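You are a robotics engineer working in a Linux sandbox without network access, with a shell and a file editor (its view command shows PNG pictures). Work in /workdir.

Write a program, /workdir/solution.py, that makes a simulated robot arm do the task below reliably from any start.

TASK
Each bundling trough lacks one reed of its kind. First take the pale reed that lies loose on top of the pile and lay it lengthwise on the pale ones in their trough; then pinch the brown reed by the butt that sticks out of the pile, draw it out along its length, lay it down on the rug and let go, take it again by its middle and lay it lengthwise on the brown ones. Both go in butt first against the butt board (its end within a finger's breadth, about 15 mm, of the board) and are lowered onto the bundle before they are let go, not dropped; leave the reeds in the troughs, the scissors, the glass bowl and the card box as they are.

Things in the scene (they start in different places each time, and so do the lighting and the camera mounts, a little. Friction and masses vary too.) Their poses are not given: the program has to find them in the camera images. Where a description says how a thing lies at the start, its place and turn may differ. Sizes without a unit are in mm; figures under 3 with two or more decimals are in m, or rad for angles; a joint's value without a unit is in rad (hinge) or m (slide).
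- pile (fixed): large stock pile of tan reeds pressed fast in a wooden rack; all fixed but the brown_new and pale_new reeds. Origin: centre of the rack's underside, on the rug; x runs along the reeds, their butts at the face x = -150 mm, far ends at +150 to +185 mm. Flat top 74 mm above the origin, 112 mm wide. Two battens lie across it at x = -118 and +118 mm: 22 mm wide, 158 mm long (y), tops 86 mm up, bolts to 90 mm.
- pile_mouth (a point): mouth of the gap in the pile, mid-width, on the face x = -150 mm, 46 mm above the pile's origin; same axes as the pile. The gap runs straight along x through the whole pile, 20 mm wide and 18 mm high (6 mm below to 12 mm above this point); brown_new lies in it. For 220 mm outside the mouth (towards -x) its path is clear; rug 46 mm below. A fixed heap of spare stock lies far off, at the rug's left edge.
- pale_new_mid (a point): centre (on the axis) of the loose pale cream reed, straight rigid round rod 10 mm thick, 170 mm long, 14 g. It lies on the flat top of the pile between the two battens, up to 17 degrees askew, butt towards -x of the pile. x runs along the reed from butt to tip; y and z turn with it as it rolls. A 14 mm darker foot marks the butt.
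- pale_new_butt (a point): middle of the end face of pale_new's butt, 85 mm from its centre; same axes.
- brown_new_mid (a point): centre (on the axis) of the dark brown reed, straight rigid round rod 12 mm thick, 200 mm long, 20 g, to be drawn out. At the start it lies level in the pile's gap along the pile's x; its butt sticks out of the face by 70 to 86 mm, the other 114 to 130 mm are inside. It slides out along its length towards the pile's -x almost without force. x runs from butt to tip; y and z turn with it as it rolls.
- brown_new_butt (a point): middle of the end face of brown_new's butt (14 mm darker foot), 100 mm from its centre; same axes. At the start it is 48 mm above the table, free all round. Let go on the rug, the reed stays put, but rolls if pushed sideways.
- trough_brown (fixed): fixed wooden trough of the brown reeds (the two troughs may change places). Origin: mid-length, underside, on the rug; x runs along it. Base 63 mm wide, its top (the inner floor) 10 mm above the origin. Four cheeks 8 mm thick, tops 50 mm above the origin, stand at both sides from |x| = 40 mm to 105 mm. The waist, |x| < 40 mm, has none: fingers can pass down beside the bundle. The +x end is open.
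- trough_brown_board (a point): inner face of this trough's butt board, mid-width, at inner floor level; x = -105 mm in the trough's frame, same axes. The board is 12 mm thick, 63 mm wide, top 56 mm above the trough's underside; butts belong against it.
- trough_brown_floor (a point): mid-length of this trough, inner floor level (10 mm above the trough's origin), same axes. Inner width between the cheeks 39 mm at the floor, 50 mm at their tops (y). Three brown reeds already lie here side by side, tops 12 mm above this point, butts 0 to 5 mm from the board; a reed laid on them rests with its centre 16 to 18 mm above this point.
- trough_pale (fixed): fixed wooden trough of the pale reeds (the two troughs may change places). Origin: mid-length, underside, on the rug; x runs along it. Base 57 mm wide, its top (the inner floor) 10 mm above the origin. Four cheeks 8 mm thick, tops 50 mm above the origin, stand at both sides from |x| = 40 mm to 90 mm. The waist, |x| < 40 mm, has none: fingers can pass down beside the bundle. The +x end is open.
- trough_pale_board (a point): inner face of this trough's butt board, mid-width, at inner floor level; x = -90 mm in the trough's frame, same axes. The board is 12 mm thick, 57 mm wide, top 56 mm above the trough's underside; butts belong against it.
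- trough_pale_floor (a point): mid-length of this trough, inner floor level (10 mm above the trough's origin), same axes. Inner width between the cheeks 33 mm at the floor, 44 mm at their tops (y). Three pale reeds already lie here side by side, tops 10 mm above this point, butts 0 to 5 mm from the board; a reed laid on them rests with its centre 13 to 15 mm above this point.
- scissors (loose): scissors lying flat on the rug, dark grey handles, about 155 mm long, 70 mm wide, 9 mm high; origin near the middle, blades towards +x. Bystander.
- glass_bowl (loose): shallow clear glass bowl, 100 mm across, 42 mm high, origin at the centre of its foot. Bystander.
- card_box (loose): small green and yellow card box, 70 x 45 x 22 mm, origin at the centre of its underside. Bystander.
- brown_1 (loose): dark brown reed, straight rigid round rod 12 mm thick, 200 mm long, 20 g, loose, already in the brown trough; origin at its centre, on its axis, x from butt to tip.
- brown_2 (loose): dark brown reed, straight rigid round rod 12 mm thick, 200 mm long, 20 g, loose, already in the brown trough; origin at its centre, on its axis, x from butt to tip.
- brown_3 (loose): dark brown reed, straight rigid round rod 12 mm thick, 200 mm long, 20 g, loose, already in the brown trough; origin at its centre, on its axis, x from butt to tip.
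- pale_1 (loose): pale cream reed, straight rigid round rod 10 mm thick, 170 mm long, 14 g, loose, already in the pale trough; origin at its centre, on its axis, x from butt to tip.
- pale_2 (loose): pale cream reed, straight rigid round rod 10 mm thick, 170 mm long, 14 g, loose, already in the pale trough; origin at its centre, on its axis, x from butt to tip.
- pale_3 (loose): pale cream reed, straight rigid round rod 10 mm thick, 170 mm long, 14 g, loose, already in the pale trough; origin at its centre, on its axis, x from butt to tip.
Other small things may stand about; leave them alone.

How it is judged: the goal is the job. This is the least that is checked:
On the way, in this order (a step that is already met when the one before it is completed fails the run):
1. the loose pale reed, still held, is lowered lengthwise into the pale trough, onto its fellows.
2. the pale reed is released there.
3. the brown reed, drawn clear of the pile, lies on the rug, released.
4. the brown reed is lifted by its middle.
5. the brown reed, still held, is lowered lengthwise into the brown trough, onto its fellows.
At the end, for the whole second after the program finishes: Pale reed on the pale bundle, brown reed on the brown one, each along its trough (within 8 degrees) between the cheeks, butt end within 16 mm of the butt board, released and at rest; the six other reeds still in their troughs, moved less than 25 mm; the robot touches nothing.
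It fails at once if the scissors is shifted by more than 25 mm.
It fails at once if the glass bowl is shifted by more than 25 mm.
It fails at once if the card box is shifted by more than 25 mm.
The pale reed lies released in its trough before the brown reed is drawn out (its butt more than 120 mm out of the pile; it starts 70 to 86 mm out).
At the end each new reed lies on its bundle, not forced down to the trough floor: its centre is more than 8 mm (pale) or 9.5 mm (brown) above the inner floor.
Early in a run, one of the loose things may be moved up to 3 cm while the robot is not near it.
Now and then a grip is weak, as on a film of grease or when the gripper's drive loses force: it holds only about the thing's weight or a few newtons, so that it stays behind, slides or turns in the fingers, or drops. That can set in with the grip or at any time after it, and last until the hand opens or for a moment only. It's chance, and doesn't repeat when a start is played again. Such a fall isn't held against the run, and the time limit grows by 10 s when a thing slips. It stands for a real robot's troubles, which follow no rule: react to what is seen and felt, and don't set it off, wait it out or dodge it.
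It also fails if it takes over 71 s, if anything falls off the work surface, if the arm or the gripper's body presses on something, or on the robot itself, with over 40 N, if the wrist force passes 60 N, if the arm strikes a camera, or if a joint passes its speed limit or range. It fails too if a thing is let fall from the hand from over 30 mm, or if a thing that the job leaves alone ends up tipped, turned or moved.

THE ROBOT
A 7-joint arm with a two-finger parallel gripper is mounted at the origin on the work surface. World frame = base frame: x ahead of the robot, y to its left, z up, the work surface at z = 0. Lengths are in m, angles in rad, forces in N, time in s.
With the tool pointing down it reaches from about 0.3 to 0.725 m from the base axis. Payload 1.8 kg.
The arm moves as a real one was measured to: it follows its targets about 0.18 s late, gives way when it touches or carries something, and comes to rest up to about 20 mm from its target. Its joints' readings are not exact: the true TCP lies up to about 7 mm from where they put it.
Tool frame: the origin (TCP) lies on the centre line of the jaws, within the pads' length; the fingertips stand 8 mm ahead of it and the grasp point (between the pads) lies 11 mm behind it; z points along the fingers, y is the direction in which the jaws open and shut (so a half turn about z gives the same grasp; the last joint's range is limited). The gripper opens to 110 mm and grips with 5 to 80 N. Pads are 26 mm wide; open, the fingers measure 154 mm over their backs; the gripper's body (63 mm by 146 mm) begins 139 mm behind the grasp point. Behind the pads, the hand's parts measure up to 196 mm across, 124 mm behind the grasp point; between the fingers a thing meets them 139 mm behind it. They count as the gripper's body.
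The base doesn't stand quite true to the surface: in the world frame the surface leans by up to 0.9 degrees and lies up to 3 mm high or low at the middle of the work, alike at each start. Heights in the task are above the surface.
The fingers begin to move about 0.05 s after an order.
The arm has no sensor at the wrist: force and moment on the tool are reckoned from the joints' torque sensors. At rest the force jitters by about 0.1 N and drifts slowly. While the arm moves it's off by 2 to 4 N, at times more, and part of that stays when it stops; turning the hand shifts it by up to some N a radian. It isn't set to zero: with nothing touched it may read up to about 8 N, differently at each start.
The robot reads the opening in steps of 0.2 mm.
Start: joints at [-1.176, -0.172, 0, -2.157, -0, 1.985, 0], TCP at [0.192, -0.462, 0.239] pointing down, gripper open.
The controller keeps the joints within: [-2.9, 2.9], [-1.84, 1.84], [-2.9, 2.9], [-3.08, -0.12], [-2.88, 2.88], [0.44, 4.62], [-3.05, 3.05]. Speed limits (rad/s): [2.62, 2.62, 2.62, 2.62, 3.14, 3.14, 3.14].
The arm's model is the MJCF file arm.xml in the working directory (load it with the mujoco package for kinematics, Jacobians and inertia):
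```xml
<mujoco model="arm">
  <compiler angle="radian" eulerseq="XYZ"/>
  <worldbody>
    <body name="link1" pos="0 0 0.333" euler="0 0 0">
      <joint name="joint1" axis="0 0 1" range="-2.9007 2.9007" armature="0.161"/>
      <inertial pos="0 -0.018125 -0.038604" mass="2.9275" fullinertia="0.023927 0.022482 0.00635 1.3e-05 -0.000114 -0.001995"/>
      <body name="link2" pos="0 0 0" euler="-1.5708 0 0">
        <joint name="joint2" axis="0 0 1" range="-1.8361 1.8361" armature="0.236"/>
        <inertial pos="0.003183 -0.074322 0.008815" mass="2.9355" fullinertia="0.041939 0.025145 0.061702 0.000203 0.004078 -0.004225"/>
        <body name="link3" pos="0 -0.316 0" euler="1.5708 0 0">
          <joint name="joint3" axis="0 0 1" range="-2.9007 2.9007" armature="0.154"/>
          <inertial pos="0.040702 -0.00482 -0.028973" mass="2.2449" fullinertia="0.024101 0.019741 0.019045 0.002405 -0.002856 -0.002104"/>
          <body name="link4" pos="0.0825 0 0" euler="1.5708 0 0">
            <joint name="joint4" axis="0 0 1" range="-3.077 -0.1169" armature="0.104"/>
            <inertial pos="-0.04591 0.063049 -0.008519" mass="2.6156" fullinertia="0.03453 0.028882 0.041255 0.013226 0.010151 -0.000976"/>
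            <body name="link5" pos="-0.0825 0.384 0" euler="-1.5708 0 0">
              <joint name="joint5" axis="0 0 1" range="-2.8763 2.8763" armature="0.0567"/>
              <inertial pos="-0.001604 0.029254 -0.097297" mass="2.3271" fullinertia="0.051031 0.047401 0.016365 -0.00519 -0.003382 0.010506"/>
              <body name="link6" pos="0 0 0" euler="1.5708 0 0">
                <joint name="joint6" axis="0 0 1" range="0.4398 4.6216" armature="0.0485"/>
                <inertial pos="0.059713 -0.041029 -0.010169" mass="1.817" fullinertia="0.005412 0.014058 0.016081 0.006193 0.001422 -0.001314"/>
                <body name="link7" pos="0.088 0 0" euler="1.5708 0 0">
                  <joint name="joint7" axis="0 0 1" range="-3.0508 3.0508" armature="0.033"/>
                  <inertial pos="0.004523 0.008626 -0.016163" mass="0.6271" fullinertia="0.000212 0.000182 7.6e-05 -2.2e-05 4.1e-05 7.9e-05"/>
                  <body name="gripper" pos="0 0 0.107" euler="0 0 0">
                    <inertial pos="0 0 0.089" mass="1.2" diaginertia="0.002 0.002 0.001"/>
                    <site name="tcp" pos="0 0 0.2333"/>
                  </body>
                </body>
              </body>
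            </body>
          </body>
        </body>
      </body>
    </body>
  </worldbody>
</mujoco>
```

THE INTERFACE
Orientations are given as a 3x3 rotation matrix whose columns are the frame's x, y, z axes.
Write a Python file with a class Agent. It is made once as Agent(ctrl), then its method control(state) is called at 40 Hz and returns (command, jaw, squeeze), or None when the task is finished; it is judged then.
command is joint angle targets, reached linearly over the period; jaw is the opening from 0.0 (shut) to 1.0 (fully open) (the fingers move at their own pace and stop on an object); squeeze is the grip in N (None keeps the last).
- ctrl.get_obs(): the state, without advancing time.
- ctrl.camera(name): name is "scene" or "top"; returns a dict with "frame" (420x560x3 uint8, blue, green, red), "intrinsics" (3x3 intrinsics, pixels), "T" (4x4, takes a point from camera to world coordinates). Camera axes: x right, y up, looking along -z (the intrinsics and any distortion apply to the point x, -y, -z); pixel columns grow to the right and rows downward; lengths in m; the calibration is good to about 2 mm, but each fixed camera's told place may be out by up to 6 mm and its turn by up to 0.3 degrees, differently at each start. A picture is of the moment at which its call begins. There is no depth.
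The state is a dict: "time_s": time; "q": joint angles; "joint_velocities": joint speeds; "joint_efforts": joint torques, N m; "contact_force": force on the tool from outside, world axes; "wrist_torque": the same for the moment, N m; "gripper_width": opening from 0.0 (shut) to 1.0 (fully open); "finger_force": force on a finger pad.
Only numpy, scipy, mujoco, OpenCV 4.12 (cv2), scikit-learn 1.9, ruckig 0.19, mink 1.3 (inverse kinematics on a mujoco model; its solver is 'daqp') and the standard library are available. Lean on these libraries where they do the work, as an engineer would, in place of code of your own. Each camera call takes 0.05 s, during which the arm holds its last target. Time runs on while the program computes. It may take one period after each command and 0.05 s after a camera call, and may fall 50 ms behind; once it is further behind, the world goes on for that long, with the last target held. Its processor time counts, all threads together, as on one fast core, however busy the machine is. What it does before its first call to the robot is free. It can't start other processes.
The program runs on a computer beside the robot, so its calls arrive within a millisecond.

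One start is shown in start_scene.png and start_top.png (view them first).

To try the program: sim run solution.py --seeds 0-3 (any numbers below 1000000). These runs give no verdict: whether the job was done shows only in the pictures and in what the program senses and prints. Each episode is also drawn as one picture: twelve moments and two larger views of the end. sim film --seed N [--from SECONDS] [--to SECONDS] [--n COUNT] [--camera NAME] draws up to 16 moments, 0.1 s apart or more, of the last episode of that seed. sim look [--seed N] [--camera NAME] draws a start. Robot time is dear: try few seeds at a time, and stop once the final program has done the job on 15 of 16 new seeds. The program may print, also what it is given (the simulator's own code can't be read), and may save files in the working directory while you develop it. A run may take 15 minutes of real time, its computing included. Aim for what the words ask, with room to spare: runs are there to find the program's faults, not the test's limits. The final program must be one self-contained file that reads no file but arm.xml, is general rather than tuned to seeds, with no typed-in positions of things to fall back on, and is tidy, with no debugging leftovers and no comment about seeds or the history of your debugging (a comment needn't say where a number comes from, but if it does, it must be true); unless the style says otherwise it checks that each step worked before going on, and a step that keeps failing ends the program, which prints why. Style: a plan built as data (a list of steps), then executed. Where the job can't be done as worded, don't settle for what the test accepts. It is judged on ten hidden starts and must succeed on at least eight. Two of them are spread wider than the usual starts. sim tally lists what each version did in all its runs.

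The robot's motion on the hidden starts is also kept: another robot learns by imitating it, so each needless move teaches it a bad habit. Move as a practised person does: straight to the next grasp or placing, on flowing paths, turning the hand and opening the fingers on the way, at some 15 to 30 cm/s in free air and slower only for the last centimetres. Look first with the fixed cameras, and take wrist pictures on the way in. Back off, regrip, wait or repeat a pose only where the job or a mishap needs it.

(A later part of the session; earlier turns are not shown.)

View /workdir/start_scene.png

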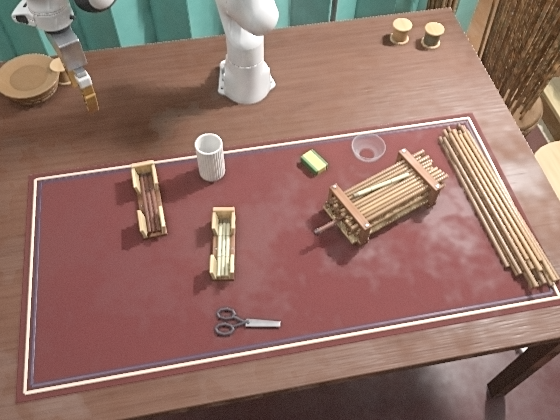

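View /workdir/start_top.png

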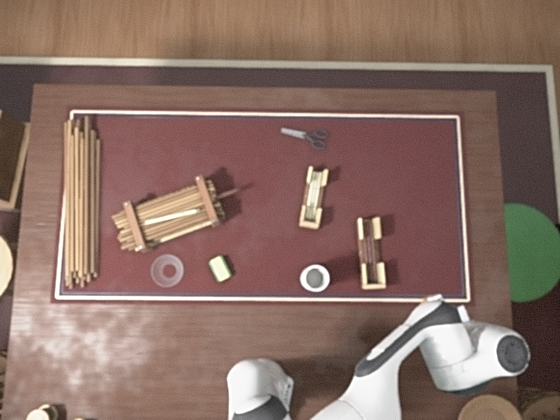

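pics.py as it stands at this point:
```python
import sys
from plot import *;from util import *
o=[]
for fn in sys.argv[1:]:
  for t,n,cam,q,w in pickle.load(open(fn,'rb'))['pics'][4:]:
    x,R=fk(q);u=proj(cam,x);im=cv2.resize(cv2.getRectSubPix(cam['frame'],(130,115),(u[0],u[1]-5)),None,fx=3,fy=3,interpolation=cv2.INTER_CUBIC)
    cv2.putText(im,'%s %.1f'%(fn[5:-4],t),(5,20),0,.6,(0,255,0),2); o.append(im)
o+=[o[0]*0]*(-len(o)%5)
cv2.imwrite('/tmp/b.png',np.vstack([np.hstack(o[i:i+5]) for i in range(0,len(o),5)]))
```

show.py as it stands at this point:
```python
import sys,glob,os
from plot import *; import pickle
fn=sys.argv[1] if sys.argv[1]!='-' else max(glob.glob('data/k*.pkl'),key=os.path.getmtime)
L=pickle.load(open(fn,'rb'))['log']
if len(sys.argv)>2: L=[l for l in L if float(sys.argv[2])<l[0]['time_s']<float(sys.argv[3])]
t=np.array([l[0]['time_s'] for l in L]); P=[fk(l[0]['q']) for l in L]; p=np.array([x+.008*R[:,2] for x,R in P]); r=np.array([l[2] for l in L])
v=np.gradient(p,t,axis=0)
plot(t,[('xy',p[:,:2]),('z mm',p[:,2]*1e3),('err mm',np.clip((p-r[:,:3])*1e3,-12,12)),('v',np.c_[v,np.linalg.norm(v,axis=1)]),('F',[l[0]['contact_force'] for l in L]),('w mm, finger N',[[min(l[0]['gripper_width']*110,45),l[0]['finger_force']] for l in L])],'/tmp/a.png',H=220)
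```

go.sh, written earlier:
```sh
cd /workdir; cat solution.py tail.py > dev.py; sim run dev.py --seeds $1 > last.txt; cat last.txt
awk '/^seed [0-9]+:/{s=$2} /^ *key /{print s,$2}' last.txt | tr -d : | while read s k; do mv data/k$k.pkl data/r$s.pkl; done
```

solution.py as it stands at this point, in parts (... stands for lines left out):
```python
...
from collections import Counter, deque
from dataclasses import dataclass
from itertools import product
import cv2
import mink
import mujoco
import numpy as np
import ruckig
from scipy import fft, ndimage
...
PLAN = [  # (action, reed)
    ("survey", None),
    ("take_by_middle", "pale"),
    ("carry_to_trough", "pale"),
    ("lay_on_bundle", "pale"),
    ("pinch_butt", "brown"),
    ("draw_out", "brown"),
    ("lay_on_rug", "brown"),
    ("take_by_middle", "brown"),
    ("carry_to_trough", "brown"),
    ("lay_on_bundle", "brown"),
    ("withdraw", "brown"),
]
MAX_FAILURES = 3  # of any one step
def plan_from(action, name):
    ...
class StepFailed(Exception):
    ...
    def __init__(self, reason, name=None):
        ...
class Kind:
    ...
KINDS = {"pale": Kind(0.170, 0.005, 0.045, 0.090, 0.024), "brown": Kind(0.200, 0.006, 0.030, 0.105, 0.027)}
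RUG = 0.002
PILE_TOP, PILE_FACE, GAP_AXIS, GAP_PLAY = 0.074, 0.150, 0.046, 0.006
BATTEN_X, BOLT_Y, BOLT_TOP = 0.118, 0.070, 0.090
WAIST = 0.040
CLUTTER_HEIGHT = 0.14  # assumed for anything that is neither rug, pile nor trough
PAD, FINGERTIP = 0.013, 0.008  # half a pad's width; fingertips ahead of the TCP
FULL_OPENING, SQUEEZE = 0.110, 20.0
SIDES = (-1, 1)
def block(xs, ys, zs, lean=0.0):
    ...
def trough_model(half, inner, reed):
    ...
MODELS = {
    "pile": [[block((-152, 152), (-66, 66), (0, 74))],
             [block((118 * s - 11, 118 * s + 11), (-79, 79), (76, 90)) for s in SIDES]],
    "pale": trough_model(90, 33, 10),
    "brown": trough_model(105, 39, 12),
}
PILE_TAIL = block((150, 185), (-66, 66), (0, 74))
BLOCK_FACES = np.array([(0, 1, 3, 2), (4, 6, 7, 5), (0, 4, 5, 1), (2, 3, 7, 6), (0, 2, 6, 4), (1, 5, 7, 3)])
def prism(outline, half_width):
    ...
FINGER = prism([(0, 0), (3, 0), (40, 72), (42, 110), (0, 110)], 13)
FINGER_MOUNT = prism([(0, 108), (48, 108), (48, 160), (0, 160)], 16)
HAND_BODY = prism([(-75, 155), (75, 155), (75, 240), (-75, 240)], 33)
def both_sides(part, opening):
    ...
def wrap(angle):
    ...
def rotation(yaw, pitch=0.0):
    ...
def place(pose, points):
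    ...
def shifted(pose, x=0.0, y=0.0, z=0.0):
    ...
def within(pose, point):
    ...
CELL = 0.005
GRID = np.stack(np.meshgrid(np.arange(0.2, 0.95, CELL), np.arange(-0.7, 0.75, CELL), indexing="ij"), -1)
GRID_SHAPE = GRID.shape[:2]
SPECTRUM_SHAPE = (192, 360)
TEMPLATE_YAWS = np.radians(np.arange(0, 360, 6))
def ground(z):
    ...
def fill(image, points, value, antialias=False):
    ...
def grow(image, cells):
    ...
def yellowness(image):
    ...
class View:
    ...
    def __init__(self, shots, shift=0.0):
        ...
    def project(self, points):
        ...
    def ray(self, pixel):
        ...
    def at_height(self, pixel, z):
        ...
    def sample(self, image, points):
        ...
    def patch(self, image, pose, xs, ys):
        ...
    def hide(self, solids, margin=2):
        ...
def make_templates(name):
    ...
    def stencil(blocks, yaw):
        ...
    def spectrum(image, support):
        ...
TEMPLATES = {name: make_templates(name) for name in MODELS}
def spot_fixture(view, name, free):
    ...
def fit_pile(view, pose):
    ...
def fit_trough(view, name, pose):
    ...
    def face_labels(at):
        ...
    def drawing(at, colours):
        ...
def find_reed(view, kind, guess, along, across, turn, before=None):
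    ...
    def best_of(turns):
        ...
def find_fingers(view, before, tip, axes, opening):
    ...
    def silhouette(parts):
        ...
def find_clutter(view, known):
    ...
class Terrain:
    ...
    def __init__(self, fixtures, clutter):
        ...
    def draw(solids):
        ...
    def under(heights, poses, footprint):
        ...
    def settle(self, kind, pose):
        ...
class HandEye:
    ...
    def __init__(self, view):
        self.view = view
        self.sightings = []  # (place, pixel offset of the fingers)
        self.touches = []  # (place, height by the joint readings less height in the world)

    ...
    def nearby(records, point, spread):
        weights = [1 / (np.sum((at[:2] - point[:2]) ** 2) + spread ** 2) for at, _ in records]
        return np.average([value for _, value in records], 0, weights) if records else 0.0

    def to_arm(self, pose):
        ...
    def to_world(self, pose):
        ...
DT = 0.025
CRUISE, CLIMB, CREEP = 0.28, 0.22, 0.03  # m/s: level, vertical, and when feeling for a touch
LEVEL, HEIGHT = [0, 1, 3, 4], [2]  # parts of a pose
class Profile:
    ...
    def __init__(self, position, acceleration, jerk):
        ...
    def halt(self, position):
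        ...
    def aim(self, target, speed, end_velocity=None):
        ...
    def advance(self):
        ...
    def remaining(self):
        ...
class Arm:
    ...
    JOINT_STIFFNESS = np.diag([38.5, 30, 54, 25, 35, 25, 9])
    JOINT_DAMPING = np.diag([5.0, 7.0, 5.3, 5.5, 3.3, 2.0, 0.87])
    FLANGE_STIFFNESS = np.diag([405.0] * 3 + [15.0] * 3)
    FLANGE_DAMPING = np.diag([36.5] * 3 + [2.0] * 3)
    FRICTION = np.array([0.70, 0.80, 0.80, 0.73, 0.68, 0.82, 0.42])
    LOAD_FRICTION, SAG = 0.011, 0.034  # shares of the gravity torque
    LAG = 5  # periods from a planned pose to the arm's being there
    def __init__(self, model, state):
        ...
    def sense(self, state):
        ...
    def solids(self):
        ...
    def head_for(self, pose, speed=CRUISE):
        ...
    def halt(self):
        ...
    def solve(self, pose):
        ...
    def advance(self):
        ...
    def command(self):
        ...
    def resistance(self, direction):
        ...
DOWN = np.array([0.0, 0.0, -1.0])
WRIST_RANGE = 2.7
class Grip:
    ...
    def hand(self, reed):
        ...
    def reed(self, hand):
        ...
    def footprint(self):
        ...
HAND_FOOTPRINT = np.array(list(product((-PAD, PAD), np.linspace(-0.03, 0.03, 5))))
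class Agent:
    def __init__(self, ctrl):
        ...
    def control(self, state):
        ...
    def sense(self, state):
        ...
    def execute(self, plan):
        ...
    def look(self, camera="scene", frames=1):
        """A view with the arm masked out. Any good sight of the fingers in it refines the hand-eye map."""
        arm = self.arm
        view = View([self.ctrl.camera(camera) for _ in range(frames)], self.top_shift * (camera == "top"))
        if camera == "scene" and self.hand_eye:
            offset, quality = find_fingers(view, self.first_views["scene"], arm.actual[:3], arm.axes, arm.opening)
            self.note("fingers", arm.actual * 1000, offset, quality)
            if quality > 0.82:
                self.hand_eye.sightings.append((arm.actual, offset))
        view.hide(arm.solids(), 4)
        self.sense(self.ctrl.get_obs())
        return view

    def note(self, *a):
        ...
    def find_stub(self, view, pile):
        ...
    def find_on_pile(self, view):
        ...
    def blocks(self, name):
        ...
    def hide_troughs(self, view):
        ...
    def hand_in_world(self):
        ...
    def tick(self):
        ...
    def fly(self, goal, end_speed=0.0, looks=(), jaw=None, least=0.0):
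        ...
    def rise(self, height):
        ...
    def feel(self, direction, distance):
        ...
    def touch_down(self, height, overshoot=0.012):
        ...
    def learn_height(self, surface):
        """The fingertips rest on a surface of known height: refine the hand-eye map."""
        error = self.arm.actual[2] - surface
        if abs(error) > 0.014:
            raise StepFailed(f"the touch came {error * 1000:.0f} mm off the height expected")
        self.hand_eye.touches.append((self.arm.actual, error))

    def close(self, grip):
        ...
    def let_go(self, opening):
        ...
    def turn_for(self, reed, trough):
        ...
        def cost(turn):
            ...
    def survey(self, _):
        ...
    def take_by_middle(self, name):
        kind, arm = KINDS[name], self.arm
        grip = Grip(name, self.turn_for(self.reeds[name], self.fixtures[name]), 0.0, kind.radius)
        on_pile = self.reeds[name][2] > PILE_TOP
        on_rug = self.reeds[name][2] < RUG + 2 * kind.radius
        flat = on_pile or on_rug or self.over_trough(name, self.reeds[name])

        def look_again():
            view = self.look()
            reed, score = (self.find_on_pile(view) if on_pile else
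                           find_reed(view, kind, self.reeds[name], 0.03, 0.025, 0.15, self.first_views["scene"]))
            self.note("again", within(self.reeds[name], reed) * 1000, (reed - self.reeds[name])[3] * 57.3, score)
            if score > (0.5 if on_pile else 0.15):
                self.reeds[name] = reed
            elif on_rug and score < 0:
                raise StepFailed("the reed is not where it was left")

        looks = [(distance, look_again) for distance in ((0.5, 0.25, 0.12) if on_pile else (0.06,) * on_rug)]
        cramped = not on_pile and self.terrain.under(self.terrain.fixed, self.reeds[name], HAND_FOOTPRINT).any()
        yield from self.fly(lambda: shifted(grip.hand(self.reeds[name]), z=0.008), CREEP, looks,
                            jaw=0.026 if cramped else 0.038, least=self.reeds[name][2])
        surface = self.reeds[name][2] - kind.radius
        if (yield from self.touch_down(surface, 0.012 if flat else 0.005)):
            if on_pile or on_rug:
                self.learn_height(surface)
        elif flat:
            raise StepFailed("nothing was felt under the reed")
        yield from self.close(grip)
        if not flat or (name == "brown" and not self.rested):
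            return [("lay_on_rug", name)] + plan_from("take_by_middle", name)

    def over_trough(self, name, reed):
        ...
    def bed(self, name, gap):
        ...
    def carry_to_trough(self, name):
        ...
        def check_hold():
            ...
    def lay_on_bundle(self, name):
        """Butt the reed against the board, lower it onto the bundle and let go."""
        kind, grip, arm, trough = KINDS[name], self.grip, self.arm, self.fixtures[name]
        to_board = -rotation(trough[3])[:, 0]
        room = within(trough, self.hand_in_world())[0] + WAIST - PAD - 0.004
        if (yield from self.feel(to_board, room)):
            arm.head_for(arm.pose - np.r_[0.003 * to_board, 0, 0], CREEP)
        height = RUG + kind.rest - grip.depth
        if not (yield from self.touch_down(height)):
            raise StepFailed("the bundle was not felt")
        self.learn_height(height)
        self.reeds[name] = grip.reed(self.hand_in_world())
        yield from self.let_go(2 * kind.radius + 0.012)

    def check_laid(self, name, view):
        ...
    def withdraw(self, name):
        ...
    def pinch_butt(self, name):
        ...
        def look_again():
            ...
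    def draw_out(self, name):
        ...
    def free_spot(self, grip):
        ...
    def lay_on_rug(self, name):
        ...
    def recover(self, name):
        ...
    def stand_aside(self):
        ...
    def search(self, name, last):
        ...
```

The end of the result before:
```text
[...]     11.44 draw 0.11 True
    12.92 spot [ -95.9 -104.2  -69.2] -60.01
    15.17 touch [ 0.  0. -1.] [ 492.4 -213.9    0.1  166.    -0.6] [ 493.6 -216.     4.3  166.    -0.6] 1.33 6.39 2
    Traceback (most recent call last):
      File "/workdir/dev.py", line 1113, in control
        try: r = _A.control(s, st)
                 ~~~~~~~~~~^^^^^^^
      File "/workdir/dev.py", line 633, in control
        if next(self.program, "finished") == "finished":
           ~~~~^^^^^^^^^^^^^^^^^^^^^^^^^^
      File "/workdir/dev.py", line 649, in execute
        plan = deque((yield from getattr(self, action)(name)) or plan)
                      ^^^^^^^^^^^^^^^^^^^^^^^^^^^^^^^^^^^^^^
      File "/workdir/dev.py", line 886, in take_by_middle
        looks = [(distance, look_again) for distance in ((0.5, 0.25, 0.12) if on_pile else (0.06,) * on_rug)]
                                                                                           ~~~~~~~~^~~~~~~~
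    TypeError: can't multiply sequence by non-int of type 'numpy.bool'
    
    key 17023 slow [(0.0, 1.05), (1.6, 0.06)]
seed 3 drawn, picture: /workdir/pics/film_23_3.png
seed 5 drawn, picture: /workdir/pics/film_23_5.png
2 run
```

```bash
cd /workdir; cat > ed.py <<'E'
s=open('/workdir/solution.py').read()
def rep(a,b):
    global s
    assert s.count(a)>=1,a
    s=s.replace(a,b)
def between(a,b,new):
    global s
    i=s.index(a); j=s.index(b,i) if b else len(s); s=s[:i]+new+s[j:]
def save(): open('/workdir/solution.py','w').write(s)
E
python - <<'E'
from ed import *
rep("((0.5, 0.25, 0.12) if on_pile else (0.06,) * on_rug)","((0.5, 0.25, 0.12) if on_pile else (0.06,) if on_rug else ())")
rep("""            if quality > 0.82:
                self.hand_eye.sightings.append((arm.actual, offset))""","""            if quality > 0.65:
                self.hand_eye.sightings.append((arm.actual, offset, (quality - 0.6) ** 3))""")
rep("weights = [1 / (np.sum((at[:2] - point[:2]) ** 2) + spread ** 2) for at, _ in records]","weights = [trust / (np.sum((at[:2] - point[:2]) ** 2) + spread ** 2) for at, _, trust in records]")
rep("[value for _, value in records]","[value for _, value, _ in records]")
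rep("(place, pixel offset of the fingers)","(place, pixel offset of the fingers, trust)")
rep("less height in the world)","less height in the world, trust)")
rep("touches.append((self.arm.actual, error))","touches.append((self.arm.actual, error, 1.0))")
rep("height = RUG + kind.rest - grip.depth","height = RUG + kind.rest - kind.radius + 0.002")
save()
E
wc -l solution.py; grep -n "^class \|def " solution.py | awk '{print $3}' | sort | uniq -d; sh go.sh 3,9 | grep -v fingers
```

```text
1097 solution.py

__init__(self,
advance(self):
look_again():
name,
sense(self,
seed 3: ran (22.73 s, 0.38 s of it while the program computed)
  peaks (forces smoothed over 0.04 s; joint_speed as a share of its limit): {'wrist_N': 8.04, 'joint_speed': 0.37}
  printed:
    0.20 pile [ 597.3  174.8    0.  1213.     0. ] [5.1 2.3 0.  0.  0. ] 0.85 0.91
    0.20 pale [ 545.5 -326.     0.   -78.9    0. ] [1.7 4.2 0.  2.8 0. ] 0.89 0.87
    0.20 brown [ 523.9 -121.1    0.   181.5    0. ] [2.  2.7 0.  0.6 0. ] 0.85 0.76
    0.20 reeds [-138.     1.5   48. ] 0.35 [0.35, 0.33, -0.03, -0.07] [  2.1 -10.5  81. ] 0.86
    1.73 again [0. 0. 0.] 0.0 0.85
    2.63 again [0. 0. 0.] 0.0 0.85
    3.11 again [0. 0. 0.] 0.0 0.8
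    4.36 touch [ 0.  0. -1.] [ 607.9  174.7   76.7 1226.8   -0.7] [ 606.5  174.6   76.7 1226.8   -0.7] 1.46 8.86 2
    4.63 closed 7.11
    6.11 held [ 4.2  2.7 -0. ] -4.01 0.36
    6.83 held [ 8.   1.3 -0. ] -1.72 0.37
    8.28 touch [-1.   0.1  0. ] [ 541.6 -326.    31.2  -80.7   -8.2] [ 540.3 -328.1   31.9  -80.7   -8.2] 3.77 3.28 5
    8.73 touch [ 0.  0. -1.] [ 545.  -327.7   25.   -80.9   -7.6] [ 543.7 -329.8   25.6  -80.9   -7.6] 1.4 2.5 3
    10.23 stub [0. 0. 0.] 0.35
    11.43 closed 9.14
    11.43 draw 0.11 True
    12.91 spot [ -95.7 -104.   -70. ] -60.05
    15.11 touch [ 0.  0. -1.] [ 491.8 -212.6    1.9  166.3   -0.8] [ 491.5 -214.6    4.3  166.3   -0.8] 1.61 6.3 3
    15.96 again [-2.  -1.5  0. ] -1.15 0.95
    17.03 touch [ 0.  0. -1.] [ 562.9 -201.8    1.5  146.4   -0.6] [ 562.  -203.8    3.8  146.4   -0.6] 1.01 8.72 3
    17.28 closed 9.14
    18.23 held [8.1 2.6 0. ] -2.87 0.39
    19.66 touch [-1.  -0.2  0. ] [ 517.4 -122.9   33.2  180.6   -6.7] [ 516.  -124.    35.3  180.6   -6.7] 2.53 2.75 5
    20.23 touch [ 0.  0. -1.] [ 521.7 -123.8   23.9  180.4   -8.1] [ 520.2 -124.8   25.9  180.4   -8.1] 2.04 4.22 5
    21.4 s: both reeds are in their troughs
    key 17023 slow [(0.0, 0.71)]
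seed 9: ran (22.8 s, 0.2 s of it while the program computed)
  peaks (forces smoothed over 0.04 s; joint_speed as a share of its limit): {'wrist_N': 9.96, 'joint_speed': 0.43}
  printed:
    0.20 pile [ 475.4  181.8    0.  1832.6    0. ] [-6.8  2.3  0.   0.   0. ] 0.9 0.94
    0.20 pale [ 530.1 -196.7    0.    97.     0. ] [-8.6  2.9  0.  -0.6  0. ] 0.88 0.87
    0.20 brown [ 494.2 -351.6    0.   113.     0. ] [-8.7  4.   0.  -0.1  0. ] 0.9 0.84
    0.20 reeds [-128.     1.5   48. ] 0.23 [0.23, 0.28, -0.03, -0.06] [-0.8 24.3 81. ] 0.92
    1.32 again [0. 0. 0.] 0.0 0.92
    2.20 again [0. 0. 0.] 0.0 0.92
    2.70 again [0. 0. 0.] 0.0 0.92
    3.95 touch [ 0.  0. -1.] [  452.    176.3    77.4 -1108.5    -0.2] [  463.4   169.3    77.4 -1108.5    -0.2] 2.18 9.47 2
    4.22 closed 7.11
    5.53 held [ 1.9 -7.5 -0. ] -0.57 0.56
    6.00 held [12.1  0.8  0. ] -3.44 0.37
    7.58 touch [-1.  -0.1  0. ] [  522.5  -198.3    31.4 -3045.1     7.8] [  529.2  -205.6    32.8 -3045.1     7.8] 3.05 2.8 6
    8.07 touch [ 0.  0. -1.] [  524.4  -198.9    23.4 -3044.2     2.7] [  531.   -206.1    24.8 -3044.2     2.7] 1.13 2.71 4
    9.90 stub [2. 0. 0.] 0.22
    10.78 closed 9.14
    10.78 draw 0.12 True
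    12.38 spot [ 11.8 -47.7 -55.9] -29.9
    14.38 touch [ 0.  0. -1.] [  569.3  -125.8     1.9 -1832.8    -0.2] [  578.5  -132.5     3.6 -1832.8    -0.2] 1.64 3.94 2
    15.22 again [ 0. -3.  0.] 0.57 0.68
    16.30 touch [ 0.  0. -1.] [  591.6   -53.6     1.4 -1821.6    -0.3] [  600.8   -60.7     3.  -1821.6    -0.3] 1.67 7.4 3
    16.55 closed 9.14
    17.93 held [ 8.  -0.1 -0. ] -0.57 0.36
    18.25 held [-11.6   5.4   0. ] -4.58 0.2
    19.88 touch [-1.  -0.1  0. ] [  484.5  -353.5    32.8 -3029.5     4. ] [  491.8  -360.2    34.4 -3029.5     4. ] 1.65 2.63 4
    20.32 touch [ 0.  0. -1.] [  486.6  -354.5    26.3 -3027.7     1. ] [  493.9  -361.2    27.9 -3027.7     1. ] 1.08 3.87 4
    21.5 s: both reeds are in their troughs
    key 75959 slow [(0.0, 0.59), (1.3, 0.06)]
seed 3 drawn, picture: /workdir/pics/film_25_3.png
seed 9 drawn, picture: /workdir/pics/film_25_9.png
2 run
```

View /workdir/pics/film_25_3.png

```bash
cd /workdir; python pics.py data/r3.pkl data/r9.pkl; python show.py data/r3.pkl 7 22; sim film --seed 3 --from 11.2 --to 15.5 --n 12
```

View /tmp/a.png

View /tmp/b.png

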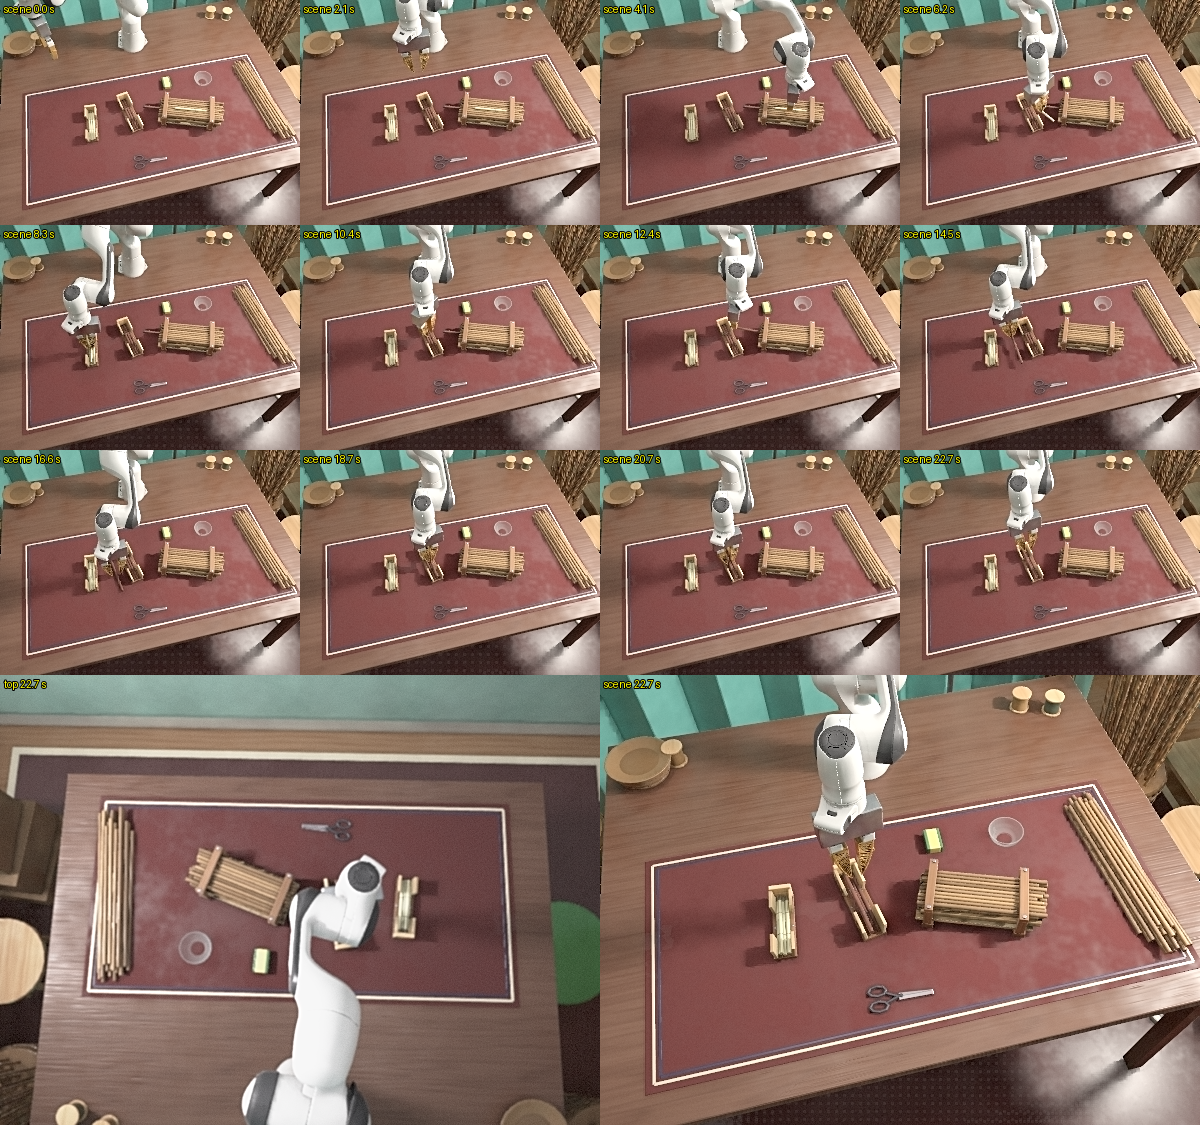

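```text
picture: /workdir/pics/part_0_3.png
```

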